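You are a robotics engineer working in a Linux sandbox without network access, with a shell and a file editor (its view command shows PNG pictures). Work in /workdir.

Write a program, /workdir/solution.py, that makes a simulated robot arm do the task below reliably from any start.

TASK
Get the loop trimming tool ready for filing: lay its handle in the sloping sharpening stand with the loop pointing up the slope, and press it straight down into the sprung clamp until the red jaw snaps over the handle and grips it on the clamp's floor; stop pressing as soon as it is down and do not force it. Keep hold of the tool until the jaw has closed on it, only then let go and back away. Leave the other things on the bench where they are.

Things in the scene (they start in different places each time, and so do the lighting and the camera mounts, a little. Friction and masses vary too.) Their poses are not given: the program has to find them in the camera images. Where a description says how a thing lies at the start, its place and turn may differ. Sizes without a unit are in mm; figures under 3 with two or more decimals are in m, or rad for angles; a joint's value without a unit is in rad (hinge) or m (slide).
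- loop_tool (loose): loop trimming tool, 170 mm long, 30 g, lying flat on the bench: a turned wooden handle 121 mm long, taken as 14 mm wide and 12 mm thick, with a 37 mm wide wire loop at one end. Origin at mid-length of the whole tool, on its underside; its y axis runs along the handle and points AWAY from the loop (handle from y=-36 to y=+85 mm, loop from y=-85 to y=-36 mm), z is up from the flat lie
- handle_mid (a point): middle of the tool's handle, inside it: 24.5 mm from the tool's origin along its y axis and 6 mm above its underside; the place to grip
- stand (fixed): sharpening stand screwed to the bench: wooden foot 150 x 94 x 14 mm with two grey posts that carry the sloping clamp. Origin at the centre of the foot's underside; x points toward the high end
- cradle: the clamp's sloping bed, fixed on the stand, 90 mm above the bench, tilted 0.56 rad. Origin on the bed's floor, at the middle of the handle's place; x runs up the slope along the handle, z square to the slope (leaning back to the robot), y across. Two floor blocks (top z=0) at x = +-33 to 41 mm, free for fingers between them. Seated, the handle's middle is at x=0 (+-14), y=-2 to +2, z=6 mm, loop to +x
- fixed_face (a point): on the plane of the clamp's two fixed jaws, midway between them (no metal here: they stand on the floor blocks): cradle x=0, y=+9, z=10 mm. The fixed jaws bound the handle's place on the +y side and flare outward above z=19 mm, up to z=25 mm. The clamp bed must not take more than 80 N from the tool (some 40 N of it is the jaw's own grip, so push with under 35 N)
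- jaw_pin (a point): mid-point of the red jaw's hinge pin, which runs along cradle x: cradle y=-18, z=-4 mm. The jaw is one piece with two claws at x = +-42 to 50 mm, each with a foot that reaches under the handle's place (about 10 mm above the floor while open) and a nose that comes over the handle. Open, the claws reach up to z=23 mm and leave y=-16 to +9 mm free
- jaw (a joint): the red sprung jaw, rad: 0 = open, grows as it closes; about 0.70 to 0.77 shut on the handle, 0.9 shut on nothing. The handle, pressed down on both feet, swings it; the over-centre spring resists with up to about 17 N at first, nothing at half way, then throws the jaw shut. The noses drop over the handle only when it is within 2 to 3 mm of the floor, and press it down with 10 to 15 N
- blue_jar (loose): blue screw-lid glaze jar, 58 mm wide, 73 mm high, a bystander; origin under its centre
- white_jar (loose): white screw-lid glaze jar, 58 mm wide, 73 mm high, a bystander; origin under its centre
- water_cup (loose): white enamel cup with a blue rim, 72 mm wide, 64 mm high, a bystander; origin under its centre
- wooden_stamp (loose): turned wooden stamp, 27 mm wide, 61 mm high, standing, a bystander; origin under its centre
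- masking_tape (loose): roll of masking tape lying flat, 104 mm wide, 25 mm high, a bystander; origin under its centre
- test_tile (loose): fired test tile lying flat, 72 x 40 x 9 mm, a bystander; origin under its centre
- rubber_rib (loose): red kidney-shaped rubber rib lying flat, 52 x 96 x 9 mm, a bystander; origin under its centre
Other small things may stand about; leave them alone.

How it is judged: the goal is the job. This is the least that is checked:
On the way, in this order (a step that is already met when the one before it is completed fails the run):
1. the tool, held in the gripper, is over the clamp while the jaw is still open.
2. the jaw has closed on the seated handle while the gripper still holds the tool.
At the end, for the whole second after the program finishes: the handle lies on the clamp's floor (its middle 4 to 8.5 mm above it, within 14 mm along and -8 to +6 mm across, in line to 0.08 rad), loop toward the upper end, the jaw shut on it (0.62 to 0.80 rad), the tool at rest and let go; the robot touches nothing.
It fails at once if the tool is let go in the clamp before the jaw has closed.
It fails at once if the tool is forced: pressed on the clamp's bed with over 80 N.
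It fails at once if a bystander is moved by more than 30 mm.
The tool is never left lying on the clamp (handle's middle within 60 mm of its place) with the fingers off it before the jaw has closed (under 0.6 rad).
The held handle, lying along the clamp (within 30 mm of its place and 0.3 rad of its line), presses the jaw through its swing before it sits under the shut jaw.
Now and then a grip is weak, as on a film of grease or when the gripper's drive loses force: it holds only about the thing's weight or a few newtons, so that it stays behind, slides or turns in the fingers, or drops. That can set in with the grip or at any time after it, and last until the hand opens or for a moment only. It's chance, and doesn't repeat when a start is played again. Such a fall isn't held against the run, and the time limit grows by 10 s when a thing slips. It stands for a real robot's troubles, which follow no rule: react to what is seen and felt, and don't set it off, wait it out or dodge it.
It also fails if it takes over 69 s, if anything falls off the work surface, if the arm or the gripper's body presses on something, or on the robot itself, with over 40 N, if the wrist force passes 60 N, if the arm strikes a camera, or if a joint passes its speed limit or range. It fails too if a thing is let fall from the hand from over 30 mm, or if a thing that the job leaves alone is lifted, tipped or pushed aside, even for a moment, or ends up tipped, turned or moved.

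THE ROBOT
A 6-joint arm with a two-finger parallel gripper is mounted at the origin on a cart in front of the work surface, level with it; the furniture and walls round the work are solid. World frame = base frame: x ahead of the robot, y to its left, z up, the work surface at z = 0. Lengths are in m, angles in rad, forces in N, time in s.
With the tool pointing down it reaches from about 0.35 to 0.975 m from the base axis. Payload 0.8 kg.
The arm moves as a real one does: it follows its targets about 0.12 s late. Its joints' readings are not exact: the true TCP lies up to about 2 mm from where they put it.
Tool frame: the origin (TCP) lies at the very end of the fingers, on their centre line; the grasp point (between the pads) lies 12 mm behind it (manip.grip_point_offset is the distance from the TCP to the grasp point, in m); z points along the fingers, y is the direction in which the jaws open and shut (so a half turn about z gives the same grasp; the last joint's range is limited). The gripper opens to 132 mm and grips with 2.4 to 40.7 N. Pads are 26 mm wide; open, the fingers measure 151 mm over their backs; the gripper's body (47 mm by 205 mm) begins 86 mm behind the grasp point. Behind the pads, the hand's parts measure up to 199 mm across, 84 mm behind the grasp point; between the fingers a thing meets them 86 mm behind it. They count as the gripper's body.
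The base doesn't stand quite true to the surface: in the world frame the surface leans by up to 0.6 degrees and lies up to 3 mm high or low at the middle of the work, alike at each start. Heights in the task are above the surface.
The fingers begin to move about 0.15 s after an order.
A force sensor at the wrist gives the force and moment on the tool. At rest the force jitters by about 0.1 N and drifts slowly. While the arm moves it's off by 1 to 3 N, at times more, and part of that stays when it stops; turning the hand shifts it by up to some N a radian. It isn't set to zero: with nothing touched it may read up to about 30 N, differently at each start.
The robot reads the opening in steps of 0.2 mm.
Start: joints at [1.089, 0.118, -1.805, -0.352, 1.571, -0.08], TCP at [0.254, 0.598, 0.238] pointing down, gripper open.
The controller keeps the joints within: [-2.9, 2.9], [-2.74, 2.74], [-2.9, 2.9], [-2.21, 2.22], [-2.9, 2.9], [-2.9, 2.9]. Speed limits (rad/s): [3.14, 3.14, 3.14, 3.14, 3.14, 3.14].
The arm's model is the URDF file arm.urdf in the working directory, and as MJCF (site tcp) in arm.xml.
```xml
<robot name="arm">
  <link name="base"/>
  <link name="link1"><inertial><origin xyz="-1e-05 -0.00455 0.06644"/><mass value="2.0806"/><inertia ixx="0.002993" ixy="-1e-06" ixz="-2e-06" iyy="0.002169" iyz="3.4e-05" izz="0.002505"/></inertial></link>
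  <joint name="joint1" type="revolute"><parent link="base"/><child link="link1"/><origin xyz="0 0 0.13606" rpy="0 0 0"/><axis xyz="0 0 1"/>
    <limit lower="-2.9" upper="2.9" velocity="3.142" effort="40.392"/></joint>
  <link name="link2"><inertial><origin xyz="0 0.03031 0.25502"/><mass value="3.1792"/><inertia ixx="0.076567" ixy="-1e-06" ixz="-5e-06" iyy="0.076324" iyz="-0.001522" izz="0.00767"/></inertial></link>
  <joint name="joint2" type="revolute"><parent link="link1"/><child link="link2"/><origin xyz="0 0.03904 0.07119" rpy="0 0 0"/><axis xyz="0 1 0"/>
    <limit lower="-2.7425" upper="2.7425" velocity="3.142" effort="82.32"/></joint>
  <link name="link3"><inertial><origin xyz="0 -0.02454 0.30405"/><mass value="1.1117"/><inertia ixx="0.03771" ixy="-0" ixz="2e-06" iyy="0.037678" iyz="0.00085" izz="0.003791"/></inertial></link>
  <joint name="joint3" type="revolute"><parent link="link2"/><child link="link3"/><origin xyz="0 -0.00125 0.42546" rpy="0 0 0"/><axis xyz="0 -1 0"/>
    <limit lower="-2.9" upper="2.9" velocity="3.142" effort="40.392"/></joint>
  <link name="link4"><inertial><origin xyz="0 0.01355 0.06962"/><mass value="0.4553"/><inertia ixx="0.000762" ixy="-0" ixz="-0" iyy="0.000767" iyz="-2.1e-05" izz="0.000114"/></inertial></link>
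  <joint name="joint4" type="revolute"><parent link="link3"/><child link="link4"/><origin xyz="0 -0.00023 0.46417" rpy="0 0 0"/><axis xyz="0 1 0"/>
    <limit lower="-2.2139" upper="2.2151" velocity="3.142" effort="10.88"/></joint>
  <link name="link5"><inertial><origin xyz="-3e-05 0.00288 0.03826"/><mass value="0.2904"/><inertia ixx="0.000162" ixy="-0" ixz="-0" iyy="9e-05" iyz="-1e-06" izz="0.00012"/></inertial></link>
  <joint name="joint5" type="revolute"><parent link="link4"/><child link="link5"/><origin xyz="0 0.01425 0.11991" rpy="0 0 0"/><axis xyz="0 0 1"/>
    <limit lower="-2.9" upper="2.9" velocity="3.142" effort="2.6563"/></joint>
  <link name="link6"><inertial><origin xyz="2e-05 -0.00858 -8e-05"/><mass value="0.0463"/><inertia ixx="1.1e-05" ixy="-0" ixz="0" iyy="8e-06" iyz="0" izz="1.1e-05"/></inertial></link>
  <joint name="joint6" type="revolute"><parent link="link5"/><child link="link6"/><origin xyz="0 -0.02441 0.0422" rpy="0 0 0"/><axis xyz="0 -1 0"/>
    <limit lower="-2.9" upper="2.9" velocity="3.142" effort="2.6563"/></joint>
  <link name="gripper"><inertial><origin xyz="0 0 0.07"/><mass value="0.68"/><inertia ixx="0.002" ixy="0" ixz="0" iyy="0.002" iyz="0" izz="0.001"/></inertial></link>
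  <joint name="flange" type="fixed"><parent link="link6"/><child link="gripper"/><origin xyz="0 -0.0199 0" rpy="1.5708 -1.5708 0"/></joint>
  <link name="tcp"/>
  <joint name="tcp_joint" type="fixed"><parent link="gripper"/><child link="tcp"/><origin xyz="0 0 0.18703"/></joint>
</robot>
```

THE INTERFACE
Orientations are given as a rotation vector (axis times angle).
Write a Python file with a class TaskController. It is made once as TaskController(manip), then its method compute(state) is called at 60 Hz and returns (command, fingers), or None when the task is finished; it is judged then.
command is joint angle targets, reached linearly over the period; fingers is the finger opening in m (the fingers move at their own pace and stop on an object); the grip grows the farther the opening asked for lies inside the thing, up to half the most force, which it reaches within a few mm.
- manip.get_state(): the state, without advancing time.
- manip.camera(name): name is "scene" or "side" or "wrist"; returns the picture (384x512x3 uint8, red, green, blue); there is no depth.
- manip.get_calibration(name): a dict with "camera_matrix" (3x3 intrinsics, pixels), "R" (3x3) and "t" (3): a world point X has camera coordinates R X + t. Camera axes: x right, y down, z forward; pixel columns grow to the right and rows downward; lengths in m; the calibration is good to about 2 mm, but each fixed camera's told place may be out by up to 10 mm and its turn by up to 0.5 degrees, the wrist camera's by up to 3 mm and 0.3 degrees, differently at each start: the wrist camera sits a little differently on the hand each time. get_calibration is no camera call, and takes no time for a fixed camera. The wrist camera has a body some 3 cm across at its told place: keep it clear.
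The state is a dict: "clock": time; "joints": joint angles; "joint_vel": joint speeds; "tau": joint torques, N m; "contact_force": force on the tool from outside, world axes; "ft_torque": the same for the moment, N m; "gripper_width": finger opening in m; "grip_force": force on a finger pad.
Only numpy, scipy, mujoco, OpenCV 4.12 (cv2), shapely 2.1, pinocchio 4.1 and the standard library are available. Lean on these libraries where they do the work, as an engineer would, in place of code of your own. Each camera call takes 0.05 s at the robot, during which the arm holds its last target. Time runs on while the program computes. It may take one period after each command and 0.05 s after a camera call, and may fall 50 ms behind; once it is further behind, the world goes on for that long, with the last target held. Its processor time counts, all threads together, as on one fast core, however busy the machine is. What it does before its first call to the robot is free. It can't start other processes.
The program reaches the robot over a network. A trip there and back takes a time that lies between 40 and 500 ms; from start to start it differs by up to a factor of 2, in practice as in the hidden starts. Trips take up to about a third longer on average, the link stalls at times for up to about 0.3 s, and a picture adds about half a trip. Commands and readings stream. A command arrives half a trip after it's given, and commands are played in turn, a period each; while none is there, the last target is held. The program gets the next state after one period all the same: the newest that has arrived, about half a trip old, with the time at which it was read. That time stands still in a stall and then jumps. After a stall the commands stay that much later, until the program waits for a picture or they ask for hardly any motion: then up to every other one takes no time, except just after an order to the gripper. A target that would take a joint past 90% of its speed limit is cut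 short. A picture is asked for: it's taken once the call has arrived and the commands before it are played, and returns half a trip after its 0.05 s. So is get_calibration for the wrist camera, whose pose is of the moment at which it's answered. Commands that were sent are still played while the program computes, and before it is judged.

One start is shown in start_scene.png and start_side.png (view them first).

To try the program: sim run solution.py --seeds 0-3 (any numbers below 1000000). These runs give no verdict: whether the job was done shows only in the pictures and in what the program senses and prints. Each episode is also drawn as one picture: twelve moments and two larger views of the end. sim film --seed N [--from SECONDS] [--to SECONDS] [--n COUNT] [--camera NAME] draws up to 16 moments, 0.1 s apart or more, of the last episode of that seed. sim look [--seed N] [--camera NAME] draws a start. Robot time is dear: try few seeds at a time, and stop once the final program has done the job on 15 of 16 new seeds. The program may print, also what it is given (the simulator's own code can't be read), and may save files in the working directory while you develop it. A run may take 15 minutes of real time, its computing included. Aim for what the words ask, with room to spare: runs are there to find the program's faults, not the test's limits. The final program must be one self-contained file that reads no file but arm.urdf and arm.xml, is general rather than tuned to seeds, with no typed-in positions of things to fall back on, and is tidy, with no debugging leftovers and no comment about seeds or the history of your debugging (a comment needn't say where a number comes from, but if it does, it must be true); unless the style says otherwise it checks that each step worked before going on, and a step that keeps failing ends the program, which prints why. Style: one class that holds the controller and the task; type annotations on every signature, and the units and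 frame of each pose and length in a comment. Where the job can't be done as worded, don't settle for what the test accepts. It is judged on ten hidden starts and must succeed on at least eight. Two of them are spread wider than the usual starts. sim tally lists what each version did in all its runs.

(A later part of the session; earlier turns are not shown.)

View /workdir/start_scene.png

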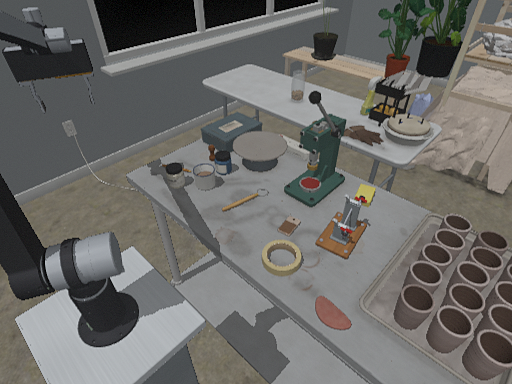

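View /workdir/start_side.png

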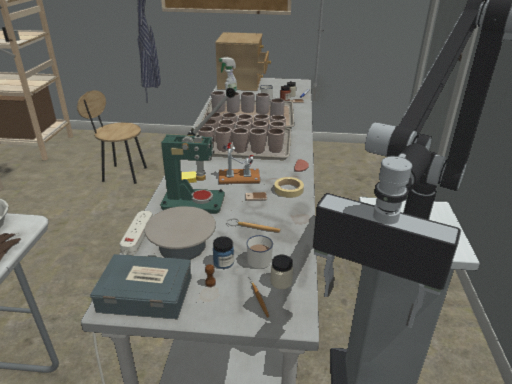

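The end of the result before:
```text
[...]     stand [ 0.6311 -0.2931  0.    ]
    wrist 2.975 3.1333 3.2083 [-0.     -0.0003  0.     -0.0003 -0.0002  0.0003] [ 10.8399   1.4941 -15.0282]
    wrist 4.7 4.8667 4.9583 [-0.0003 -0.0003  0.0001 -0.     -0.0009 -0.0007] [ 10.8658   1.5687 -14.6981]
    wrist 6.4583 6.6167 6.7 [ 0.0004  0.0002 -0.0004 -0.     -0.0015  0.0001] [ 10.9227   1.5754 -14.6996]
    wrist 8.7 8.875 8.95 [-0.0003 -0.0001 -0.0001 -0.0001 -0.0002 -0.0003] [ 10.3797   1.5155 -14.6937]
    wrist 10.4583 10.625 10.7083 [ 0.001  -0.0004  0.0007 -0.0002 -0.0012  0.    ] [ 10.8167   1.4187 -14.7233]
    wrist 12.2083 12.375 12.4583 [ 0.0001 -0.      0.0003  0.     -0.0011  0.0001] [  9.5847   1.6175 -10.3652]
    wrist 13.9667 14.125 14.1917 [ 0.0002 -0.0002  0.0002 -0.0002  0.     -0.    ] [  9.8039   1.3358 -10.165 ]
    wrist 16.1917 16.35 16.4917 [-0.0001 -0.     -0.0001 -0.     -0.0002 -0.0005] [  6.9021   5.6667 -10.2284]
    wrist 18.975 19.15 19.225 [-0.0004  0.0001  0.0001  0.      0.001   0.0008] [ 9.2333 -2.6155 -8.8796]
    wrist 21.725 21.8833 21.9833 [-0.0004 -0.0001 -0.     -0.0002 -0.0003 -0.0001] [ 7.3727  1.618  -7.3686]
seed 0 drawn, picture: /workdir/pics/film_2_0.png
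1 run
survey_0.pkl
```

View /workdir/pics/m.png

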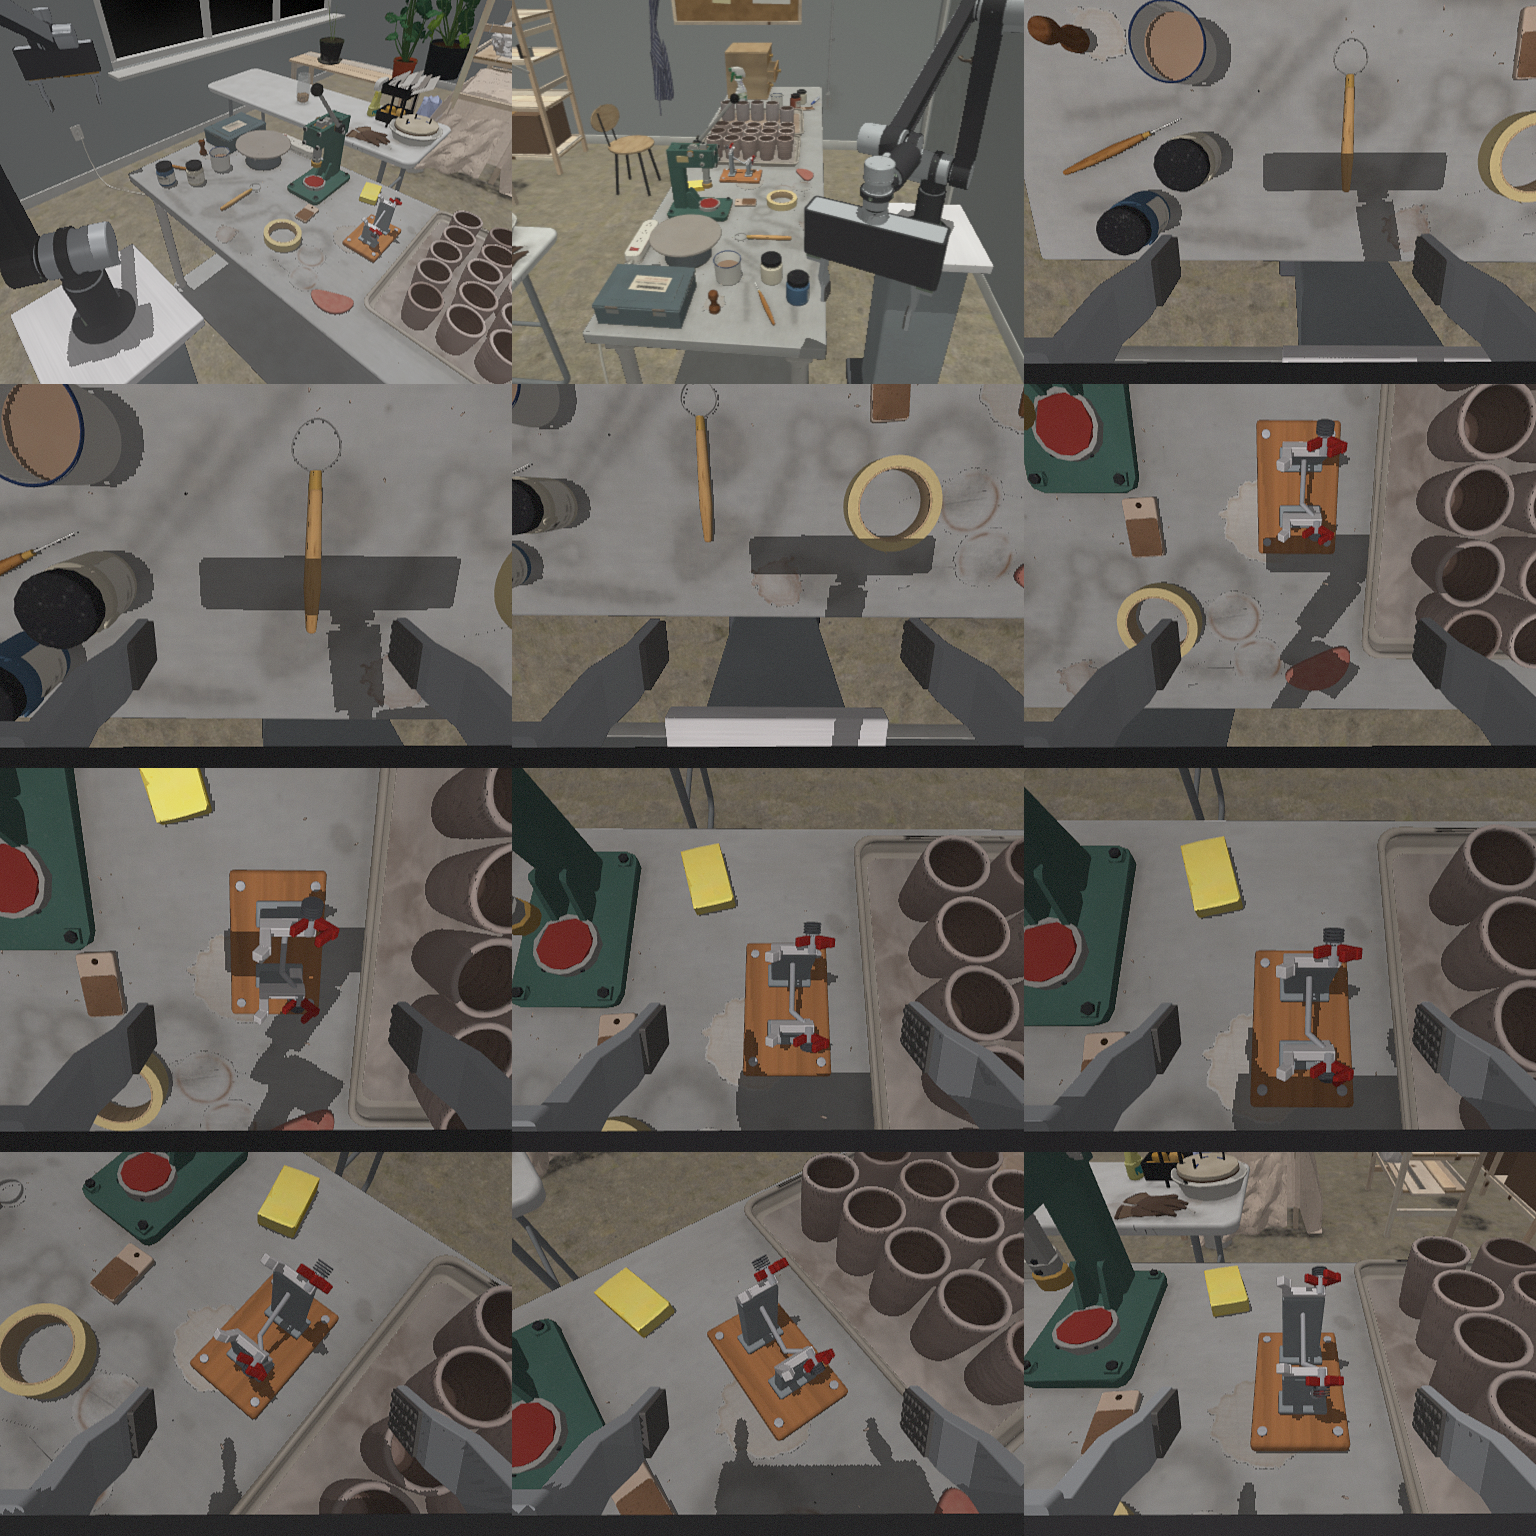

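```bash
cd /workdir; python -c "
import pickle,cv2,numpy as np
S,L=pickle.load(open('data/survey_0.pkl','rb'))
def z(i,u,v): return cv2.resize(S[i][1][v-100:v+100,u-80:u+80,::-1],None,fx=4,fy=4,interpolation=cv2.INTER_CUBIC)
cv2.imwrite('pics/m.png',np.vstack([np.hstack([z(6,285,180),z(8,285,250),z(9,265,180)]),np.hstack([z(10,265,190),z(11,280,205),z(3,315,130)])]))"
```

View /workdir/pics/m.png

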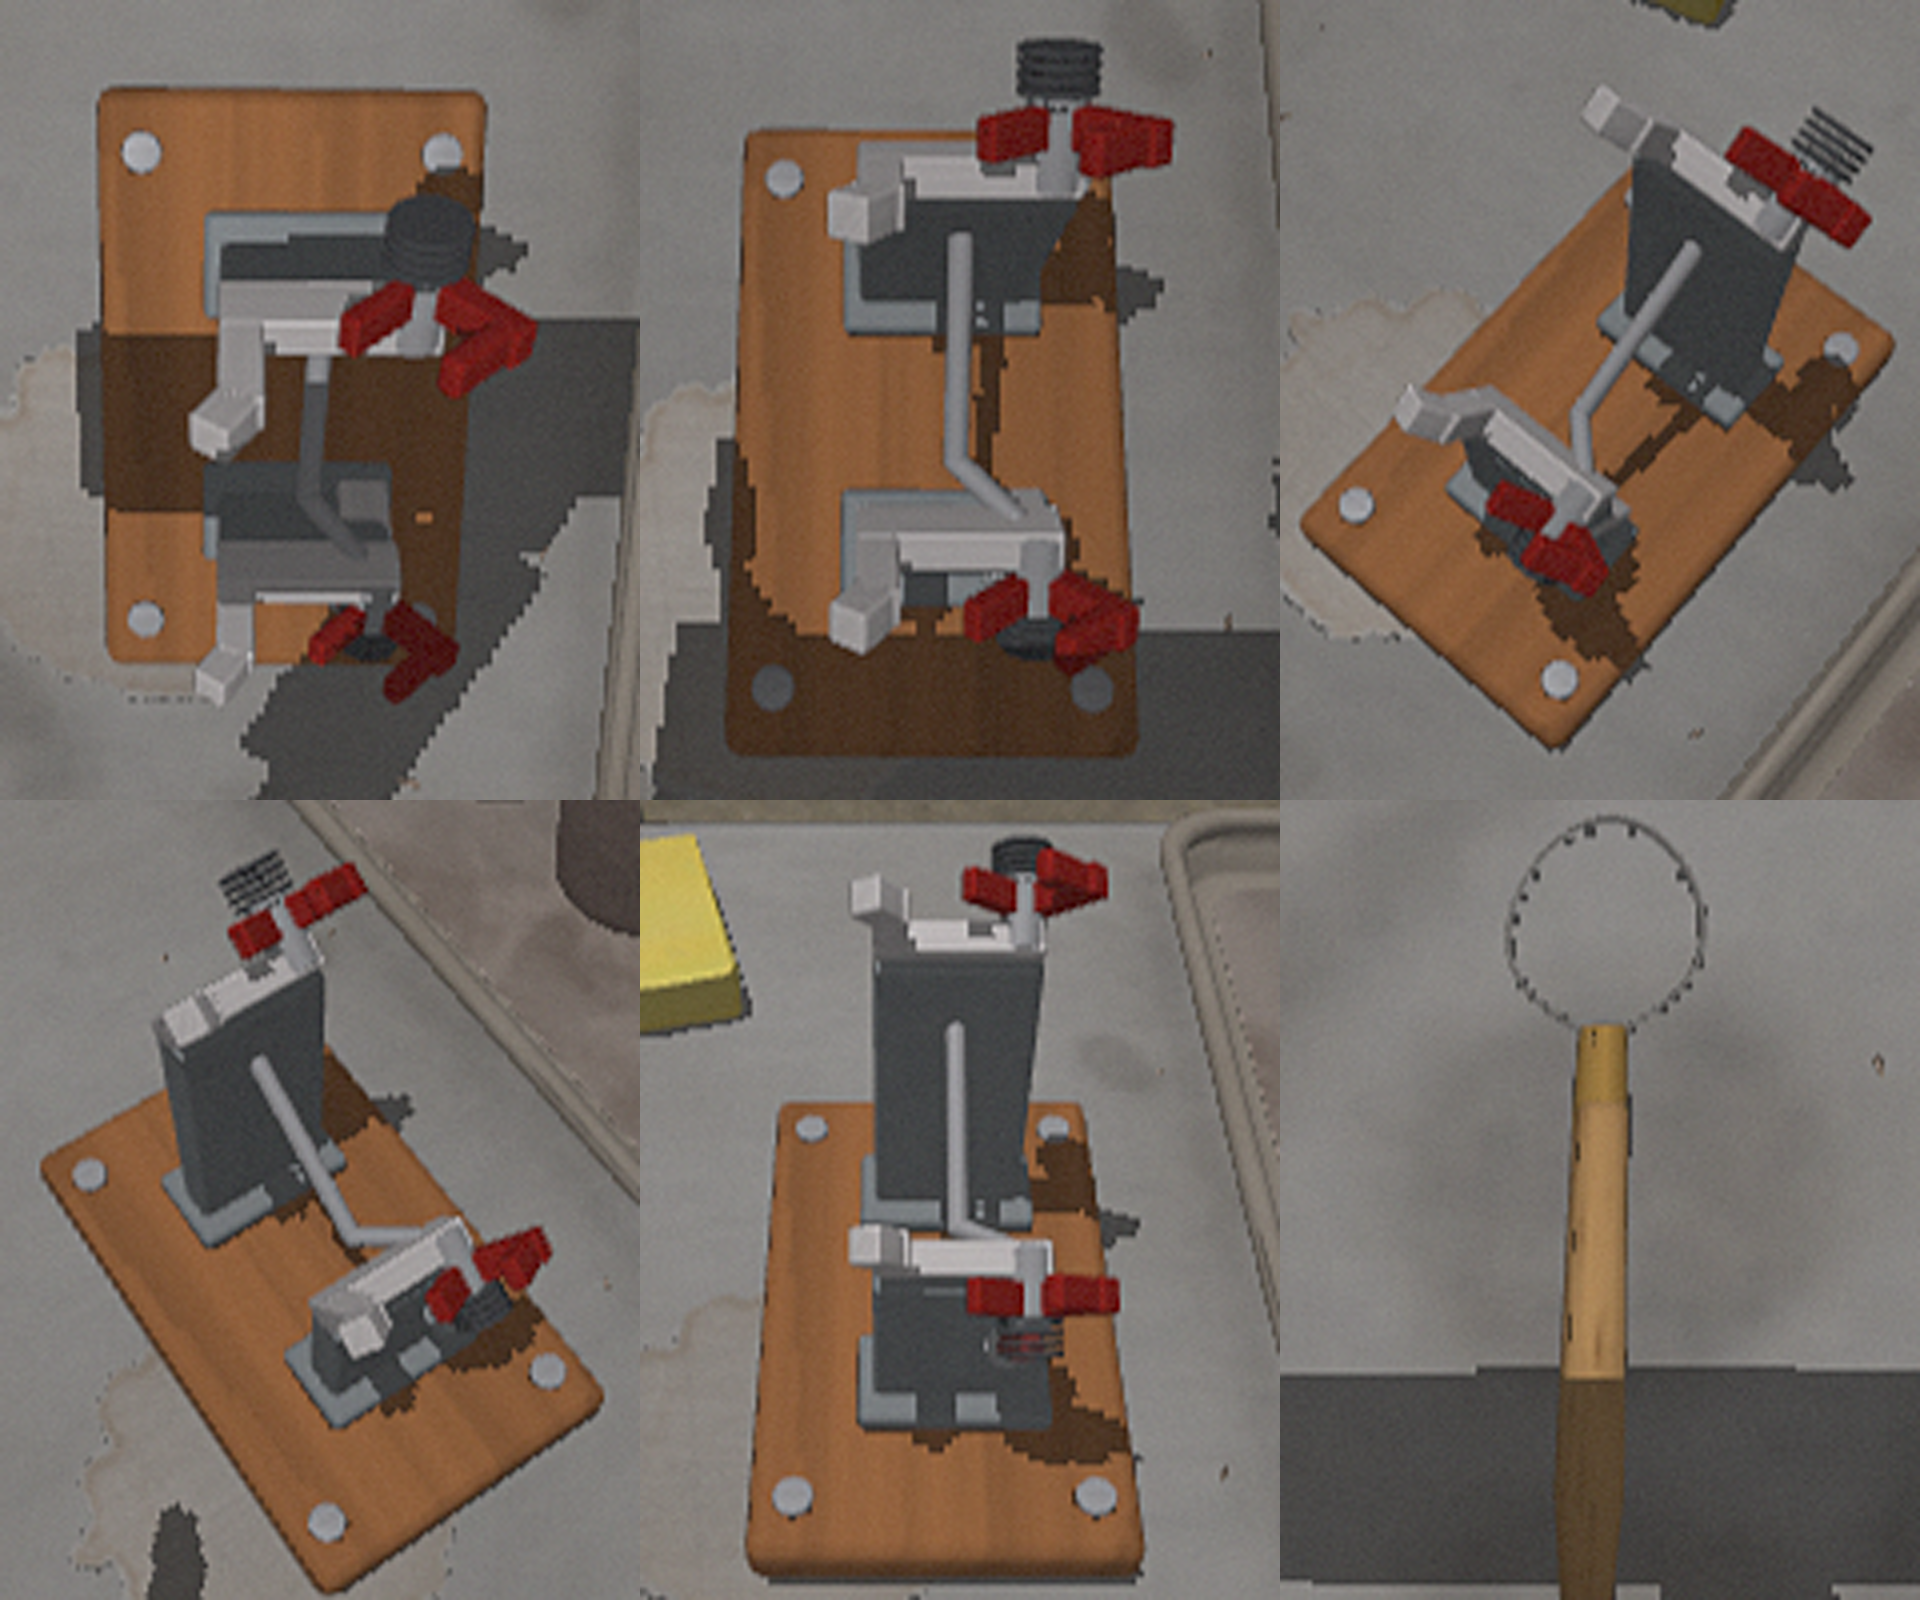

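```bash
cd /workdir; cat > dev/ba.py <<'E'
import pickle,cv2,numpy as np,mujoco
from scipy.optimize import least_squares
from scipy.spatial.transform import Rotation as Rot
np.set_printoptions(precision=4,suppress=True,linewidth=150)
m=mujoco.MjModel.from_xml_path('arm.xml'); d=mujoco.MjData(m)
def fk(q):
    d.qpos[:]=q; mujoco.mj_kinematics(m,d); return d.site_xpos[0].copy(), d.site_xmat[0].reshape(3,3).copy()
S,L=pickle.load(open('data/survey_0.pkl','rb'))
for c,im,k,st,q in S[2:]:
    p,R=fk(st['joints']); C=-k['R'].T@k['t']; print(R.T@(C-p)*1000, Rot.from_matrix(R.T@k['R'].T).as_rotvec(), (p-fk(q)[0])*1000)
def proj(k,X):
    x=(X@k['R'].T+k['t'])@k['camera_matrix'].T; return x[...,:2]/x[...,2:]
org={6:(285,180,0,0),8:(285,250,640,0),9:(265,180,1280,0),10:(265,190,0,800),11:(280,205,640,800)}
def P(i,x,y):
    u,v,ox,oy=org[i]; return np.array([u-80+(x-ox+.5)/4-.5, v-100+(y-oy+.5)/4-.5])
F={'s++':{6:(141,152),8:(784,178),10:(89,1174),11:(811,1128)},'s+-':{6:(442,153),9:(1841,349),11:(1053,1127)},
's-+':{6:(146,619),8:(773,687),9:(1356,506),10:(326,1522),11:(792,1496)},'s--':{8:(1092,690),9:(1560,679),10:(547,1371),11:(1096,1496)},
'fixtop+':{6:(212,432),8:(849,217),9:(1599,105),10:(183,1022),11:(866,893)},'fixtop-':{6:(213,682),8:(851,628),9:(1413,404),10:(361,1338),11:(865,1244)},
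'rodknee':{6:(310,497),8:(957,460),9:(1582,413),10:(353,1236),11:(956,1228)},'rodtop':{8:(960,238),9:(1692,247),10:(260,1064),11:(955,1028)},
'foottip+':{6:(348,335),8:(984,140),9:(1738,143),10:(237,942),11:(968,885)},'foottip-':{6:(318,650),8:(972,620),9:(1497,496),10:(440,1305),11:(973,1295)},
'nose+':{6:(450,380),8:(1090,155),9:(1795,195),10:(298,912),11:(1045,868)},'elbow+':{6:(527,335),8:(1165,140),9:(1860,228),10:(357,878),11:(1102,882)}}
X={}
for n,o in F.items():
    r=least_squares(lambda x:np.concatenate([proj(S[i][2],x)-P(i,*p) for i,p in o.items()]),[.6,-.3,.05]); X[n]=r.x; print(n,r.x,np.abs(r.fun).max())
c=np.mean([X[k] for k in X if k[0]=='s'],0); ex=X['s++']+X['s+-']-X['s-+']-X['s--']; ey=X['s++']-X['s+-']+X['s-+']-X['s--']; print(c,ex/2,ey/2)
yaw=np.arctan2(ex[1],ex[0]); Rs=Rot.from_euler('z',yaw).as_matrix(); Rc=Rs@Rot.from_euler('y',-.56).as_matrix(); o=c-[0,0,.015]
for n in X: print(n,(X[n]-o)@Rs*1000,(X[n]-o-[0,0,.09])@Rc*1000)
for n,ob in {'c++':{6:(98,88),8:(745,130),10:(38,1160),11:(780,1102)},'c-+':{6:(107,663),8:(724,757),9:(1297,522),10:(330,1597),11:(748,1562)},'c--':{8:(1139,757),9:(1556,752),10:(606,1395),11:(1141,1562)}}.items():
    r=least_squares(lambda x:np.concatenate([proj(S[i][2],x)-P(i,*p) for i,p in ob.items()]),[.6,-.3,.05]); print(n,(r.x-o)@Rs*1000,np.abs(r.fun).max())
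for i,pts in {3:[(315,480),(315,510),(313,580),(20,565),(495,590)],2:[(1348,85),(1348,120),(1110,152),(1060,35),(1165,45),(1495,150),(1528,50),(1400,100)],6:[(240,920),(240,960),(320,935),(100,990),(175,790),(15,880)],0:[(238,198),(360,250),(398,201),(332,300),(282,247),(305,215)]}.items():
    h=cv2.cvtColor(S[i][1],cv2.COLOR_RGB2HSV); print(i,[(h[v%384,u%512].tolist()) for u,v in pts])
E
python dev/ba.py
```

```text
[  77.1701   -4.1979 -166.887 ] [-0.2148 -0.2155  1.5602] [ 0.0879 -0.0302  0.1833]
[  77.1702   -4.1975 -166.886 ] [-0.2148 -0.2155  1.5602] [ 0.1349 -0.3147  0.1613]
[  77.1665   -4.212  -166.8671] [-0.2148 -0.2155  1.5602] [-0.1684 -0.1783 -0.2883]
[  77.1688   -4.1962 -166.8855] [-0.2148 -0.2155  1.5602] [-0.1137 -0.1769  0.0297]
[  77.1734   -4.2054 -166.8904] [-0.2148 -0.2155  1.5602] [0.4704 0.1579 0.6918]
[  77.1684   -4.1988 -166.8859] [-0.2148 -0.2155  1.5602] [ 0.0134 -0.244   0.1072]
[  77.1679   -4.1978 -166.8868] [-0.2148 -0.2155  1.5602] [0.1555 0.0532 0.2594]
[  77.1588   -4.2136 -166.8216] [-0.2148 -0.2156  1.56  ] [-0.0821 -0.0493 -0.0598]
[  77.168    -4.1982 -166.8838] [-0.2148 -0.2155  1.5602] [ 0.0648 -0.0601  0.0067]
[  77.163    -4.1847 -166.895 ] [-0.2148 -0.2155  1.5602] [-0.1451 -0.2571  0.0424]
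s++ [ 0.6697 -0.2682  0.0154] 0.6501932119212483
s+- [ 0.6698 -0.3409  0.0163] 1.2272612716331537
s-+ [ 0.5496 -0.2678  0.0146] 1.4568168019658856
s-- [ 0.5496 -0.3401  0.0141] 1.4675958895385008
fixtop+ [ 0.6284 -0.286   0.13  ] 1.7676012566272732
fixtop- [ 0.5655 -0.286   0.0902] 2.68871892864135
rodknee [ 0.5965 -0.3074  0.0581] 2.122276543862995
rodtop [ 0.6369 -0.3071  0.084 ] 1.4351533857725371
foottip+ [ 0.6437 -0.3088  0.1217] 2.303284291498528
foottip- [ 0.5658 -0.3089  0.0731] 1.9793585270788867
nose+ [ 0.6384 -0.3247  0.1287] 4.809414584284411
elbow+ [ 0.6436 -0.3389  0.1224] 2.516272796490739
[ 0.6097 -0.3042  0.0151] [ 0.1201 -0.0006  0.0015] [-0.0001  0.0725 -0.0002]
s++ [59.8381 36.3682 15.2952] [ 11.016   36.3682 -95.0792]
s+- [ 60.3102 -36.3682  16.1964] [ 11.8947 -36.3682 -94.5664]
s-+ [-60.2622  36.1156  14.5081] [-91.1577  36.1156 -31.9505]
s-- [-59.8861 -36.1156  14.0003] [-91.1088 -36.1156 -32.5804]
fixtop+ [ 18.5945  18.3022 129.9243] [36.9615 18.3022 23.949 ]
fixtop- [-44.2367  18.0101  90.1049] [-37.424   18.0101  23.5868]
rodknee [-13.1735  -3.2303  58.0179] [-28.1497  -3.2303 -20.0994]
rodtop [27.2035 -2.6936 83.9066] [ 19.8116  -2.6936 -19.6128]
foottip+ [ 34.0056  -4.4101 121.6384] [45.6173 -4.4101  8.7425]
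foottip- [-43.8712  -4.8649  73.0626] [-46.1671  -4.8649   8.9535]
nose+ [ 28.8146 -20.2857 128.5874] [ 44.9104 -20.2857  17.3874]
elbow+ [ 34.0665 -34.5353 122.3399] [ 46.0415 -34.5353   9.3045]
c++ [74.2953 46.6049 11.5004] 0.6675598513169803
c-+ [-75.0023  46.3719  10.785 ] 2.336727893270478
c-- [-74.1529 -46.5645   9.3779] 1.7273686402330952
3 [[19, 149, 159], [16, 125, 170], [15, 114, 87], [83, 17, 61], [22, 89, 103]]
2 [[18, 145, 163], [16, 128, 184], [15, 152, 148], [17, 173, 50], [13, 83, 139], [20, 89, 192], [11, 106, 113], [20, 6, 135]]
6 [[12, 143, 128], [12, 143, 64], [179, 180, 105], [12, 111, 99], [27, 128, 227], [3, 175, 108]]
0 [[17, 106, 140], [13, 131, 163], [2, 190, 134], [6, 101, 157], [22, 69, 111], [11, 87, 120]]
```

```bash
cd /workdir; mkdir -p looks; for i in $(seq 100 139); do f=$(sim look --seed $i | awk '{print $2}'); mv $f looks/scene_$i.png; done
cat > dev/sp.py <<'E'
import cv2,numpy as np,pickle
from scipy.optimize import least_squares
im=[cv2.imread(f'looks/scene_{i}.png')[110:330,130:430] for i in range(100,140)]
cv2.imwrite('pics/m.png',np.vstack([np.hstack(im[i:i+6]) for i in range(0,36,6)]))
S,L=pickle.load(open('data/survey_0.pkl','rb'))
cv2.imwrite('pics/m2.png',np.hstack([cv2.resize(S[0][1][60:260,220:420,::-1],None,fx=4,fy=4,interpolation=2),cv2.resize(S[1][1][60:260,100:300,::-1],None,fx=4,fy=4,interpolation=2)]))
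E
python dev/sp.py
```

View /workdir/pics/m.png

View /workdir/pics/m2.png

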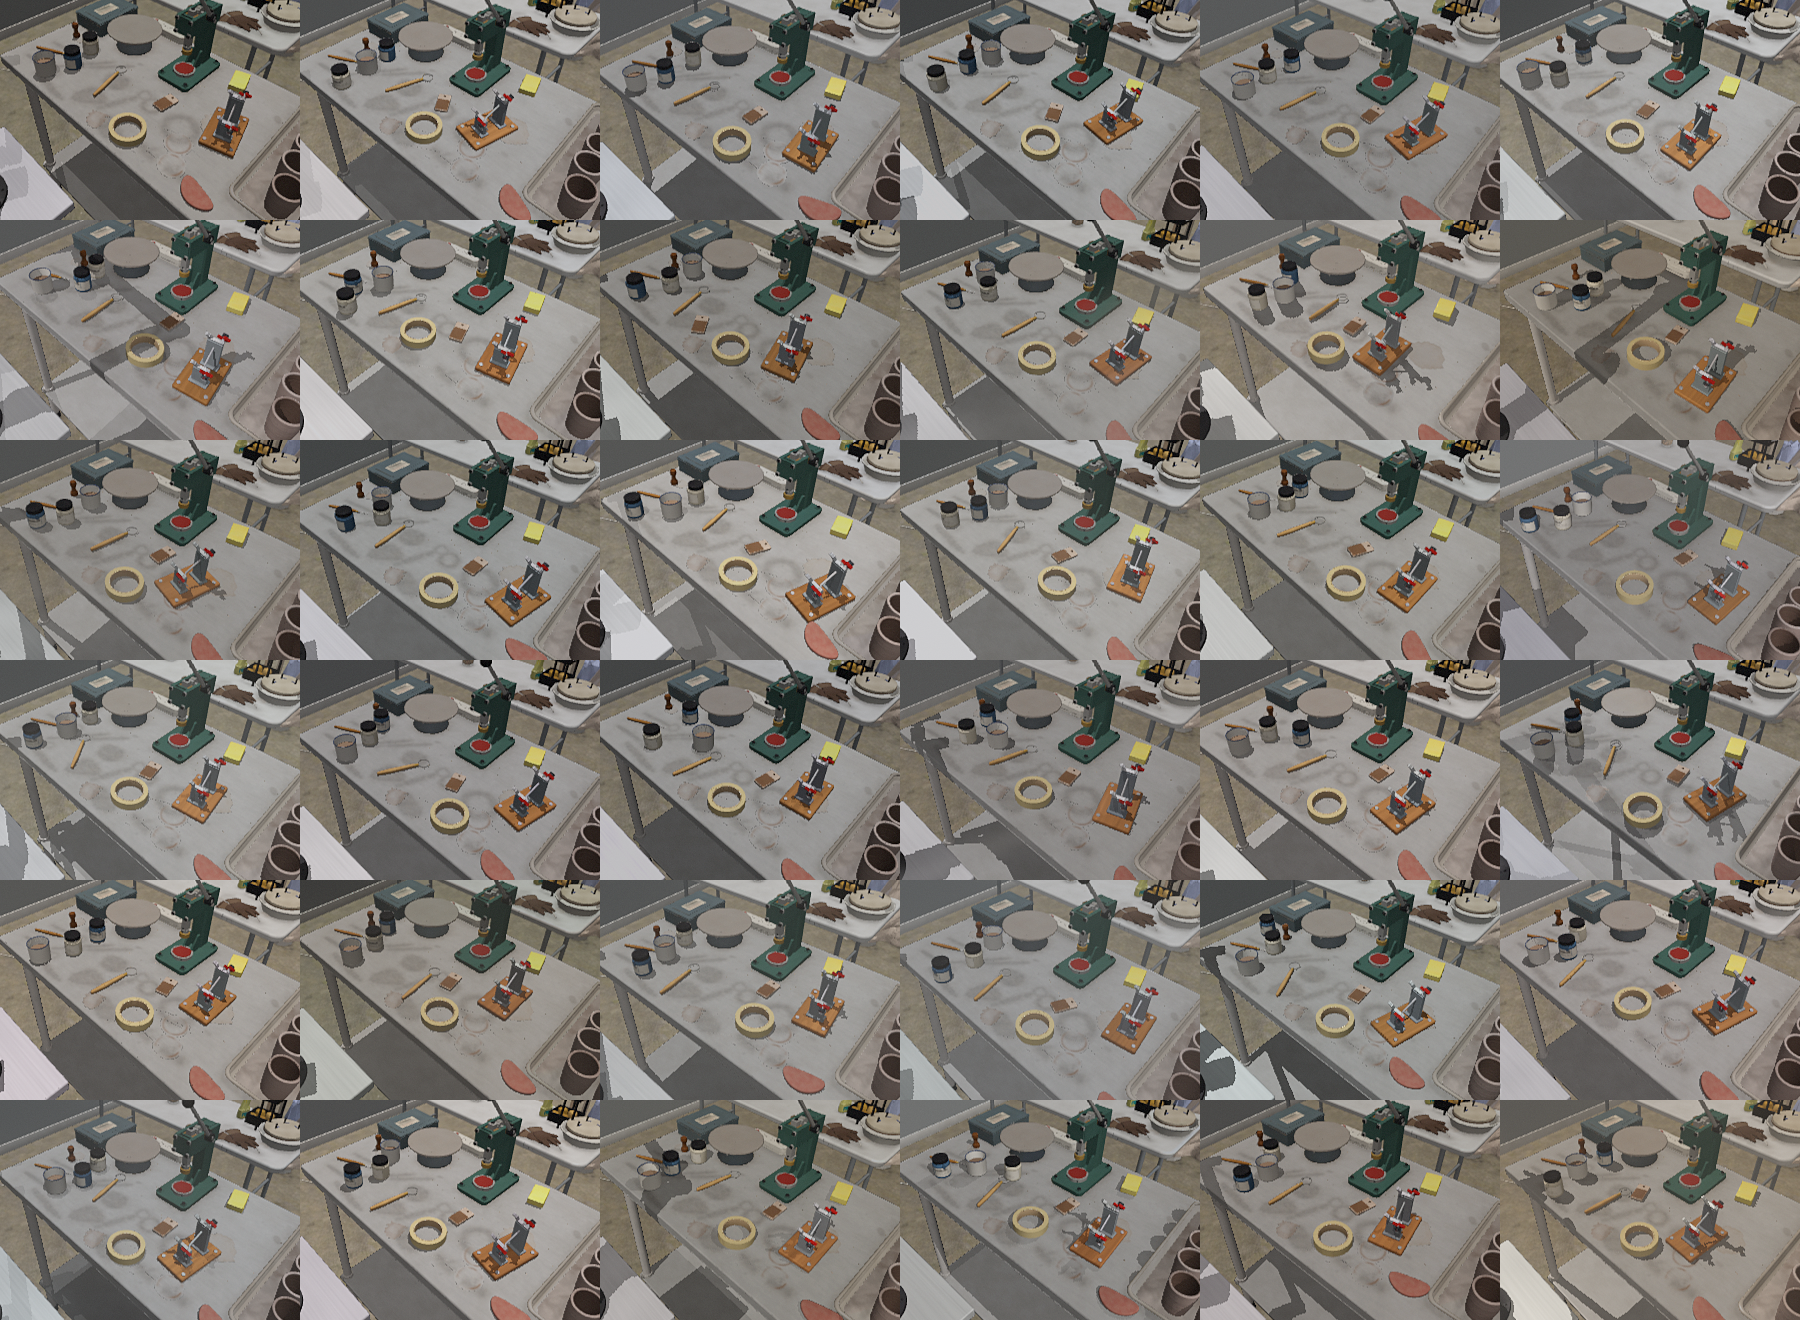

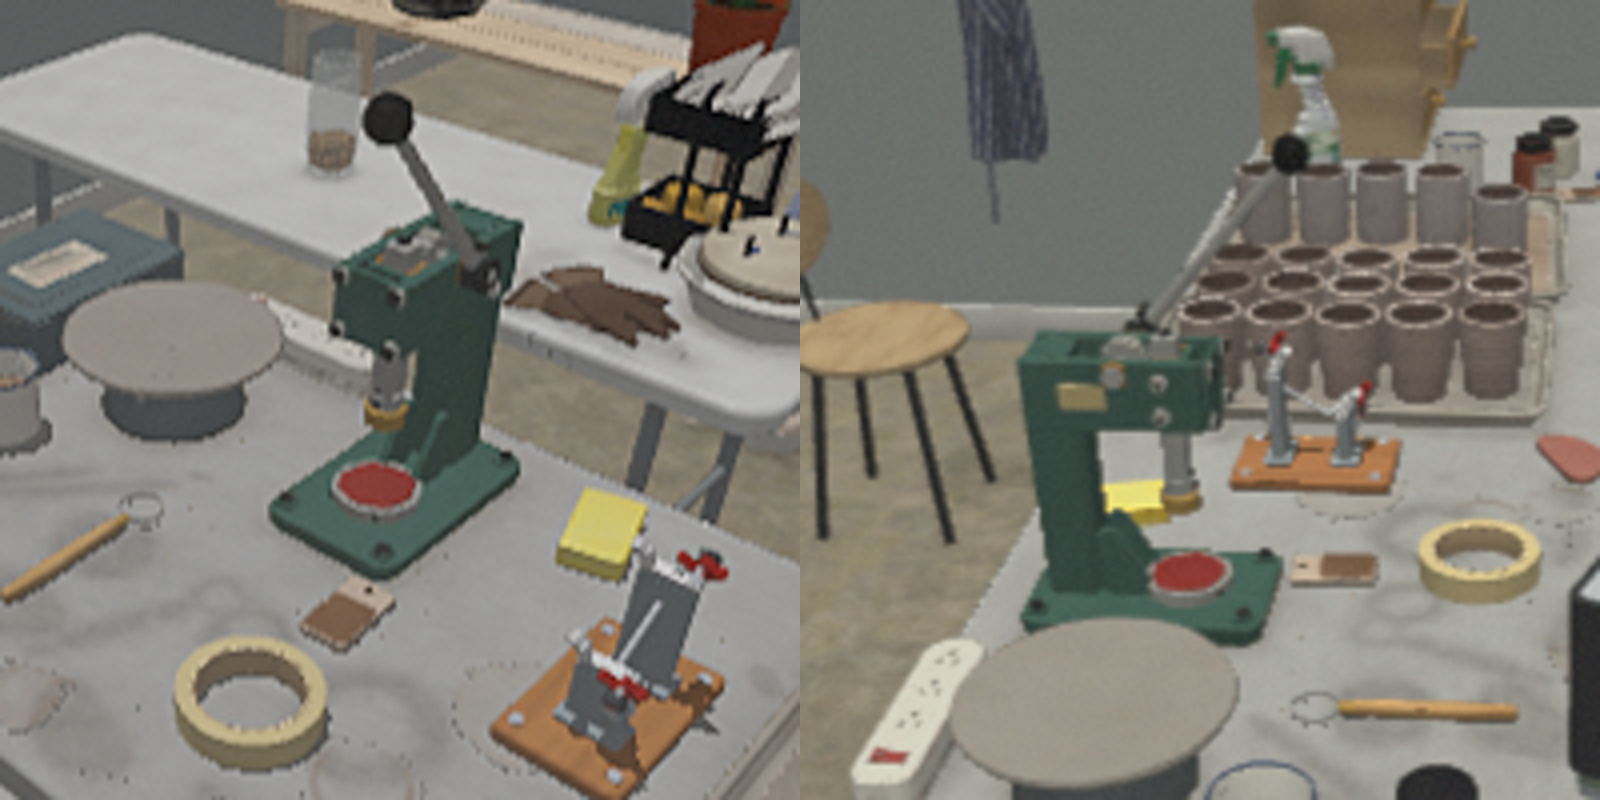

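```bash
cd /workdir; cat > dev/sp.py <<'E'
import cv2,numpy as np,pickle
from scipy.optimize import least_squares
np.set_printoptions(precision=3,suppress=True)
S,L=pickle.load(open('data/survey_0.pkl','rb'))
def proj(k,X):
    x=(X@k['R'].T+k['t'])@k['camera_matrix'].T; return x[...,:2]/x[...,2:]
for n,a,b in [('knob',(388,118),(1290,153)),('pivot',(483,278),(1140,320)),('headfrontleft',(340,262),(1217,365)),('ram',(385,420),(1182,503)),('tool',(8,595),(1515,712))]:
    a=np.array(a)/4+[220,60]; b=(np.array(b)-[800,0])/4+[100,60]
    r=least_squares(lambda x:np.r_[proj(S[0][2],x)-a,proj(S[1][2],x)-b],[.6,0,.2]); print(n,r.x,r.fun)
k=S[0][2]
def top(im,k):
    A=np.array([[0,-.002,.9],[-.002,0,.6],[0,0,1]])
    H=k['camera_matrix']@np.c_[k['R'][:,:2],k['t']+k['R'][:,2]*.008]@A
    return cv2.warpPerspective(im,H,(600,330),flags=cv2.WARP_INVERSE_MAP|1)
out=[]
for i in [106,110,111,114,117,118,123,125,132,133,135,102]:
    t=top(cv2.imread(f'looks/scene_{i}.png'),k); f=t.astype(np.float32)+4
    lg=np.log(f); w=lg[...,2]-lg[...,0]; g=lg[...,2]-lg[...,1]
    w-=np.median(w[100:280,150:450]); g-=np.median(g[100:280,150:450])
    out.append(np.hstack([t[60:,80:520],np.clip(np.dstack([w*0+(w>.3)*100,g*400,w*250]),0,255).astype(np.uint8)[60:,80:520]]))
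cv2.imwrite('pics/m.png',np.vstack([np.hstack(out[i:i+2]) for i in range(0,12,2)]))
E
python dev/sp.py
```

View /workdir/pics/m.png

```text
knob [ 0.585 -0.097  0.364] [-1.381  2.498 -1.905 -3.16 ]
pivot [ 0.71  -0.106  0.219] [-0.567  0.912 -0.699 -1.006]
headfrontleft [ 0.638 -0.028  0.225] [-2.297  3.328 -2.678 -3.393]
ram [ 0.68  -0.054  0.087] [-1.478  1.895 -1.681 -1.828]
tool [ 0.406  0.089 -0.003] [-1.817  1.428 -1.951 -1.082]
```

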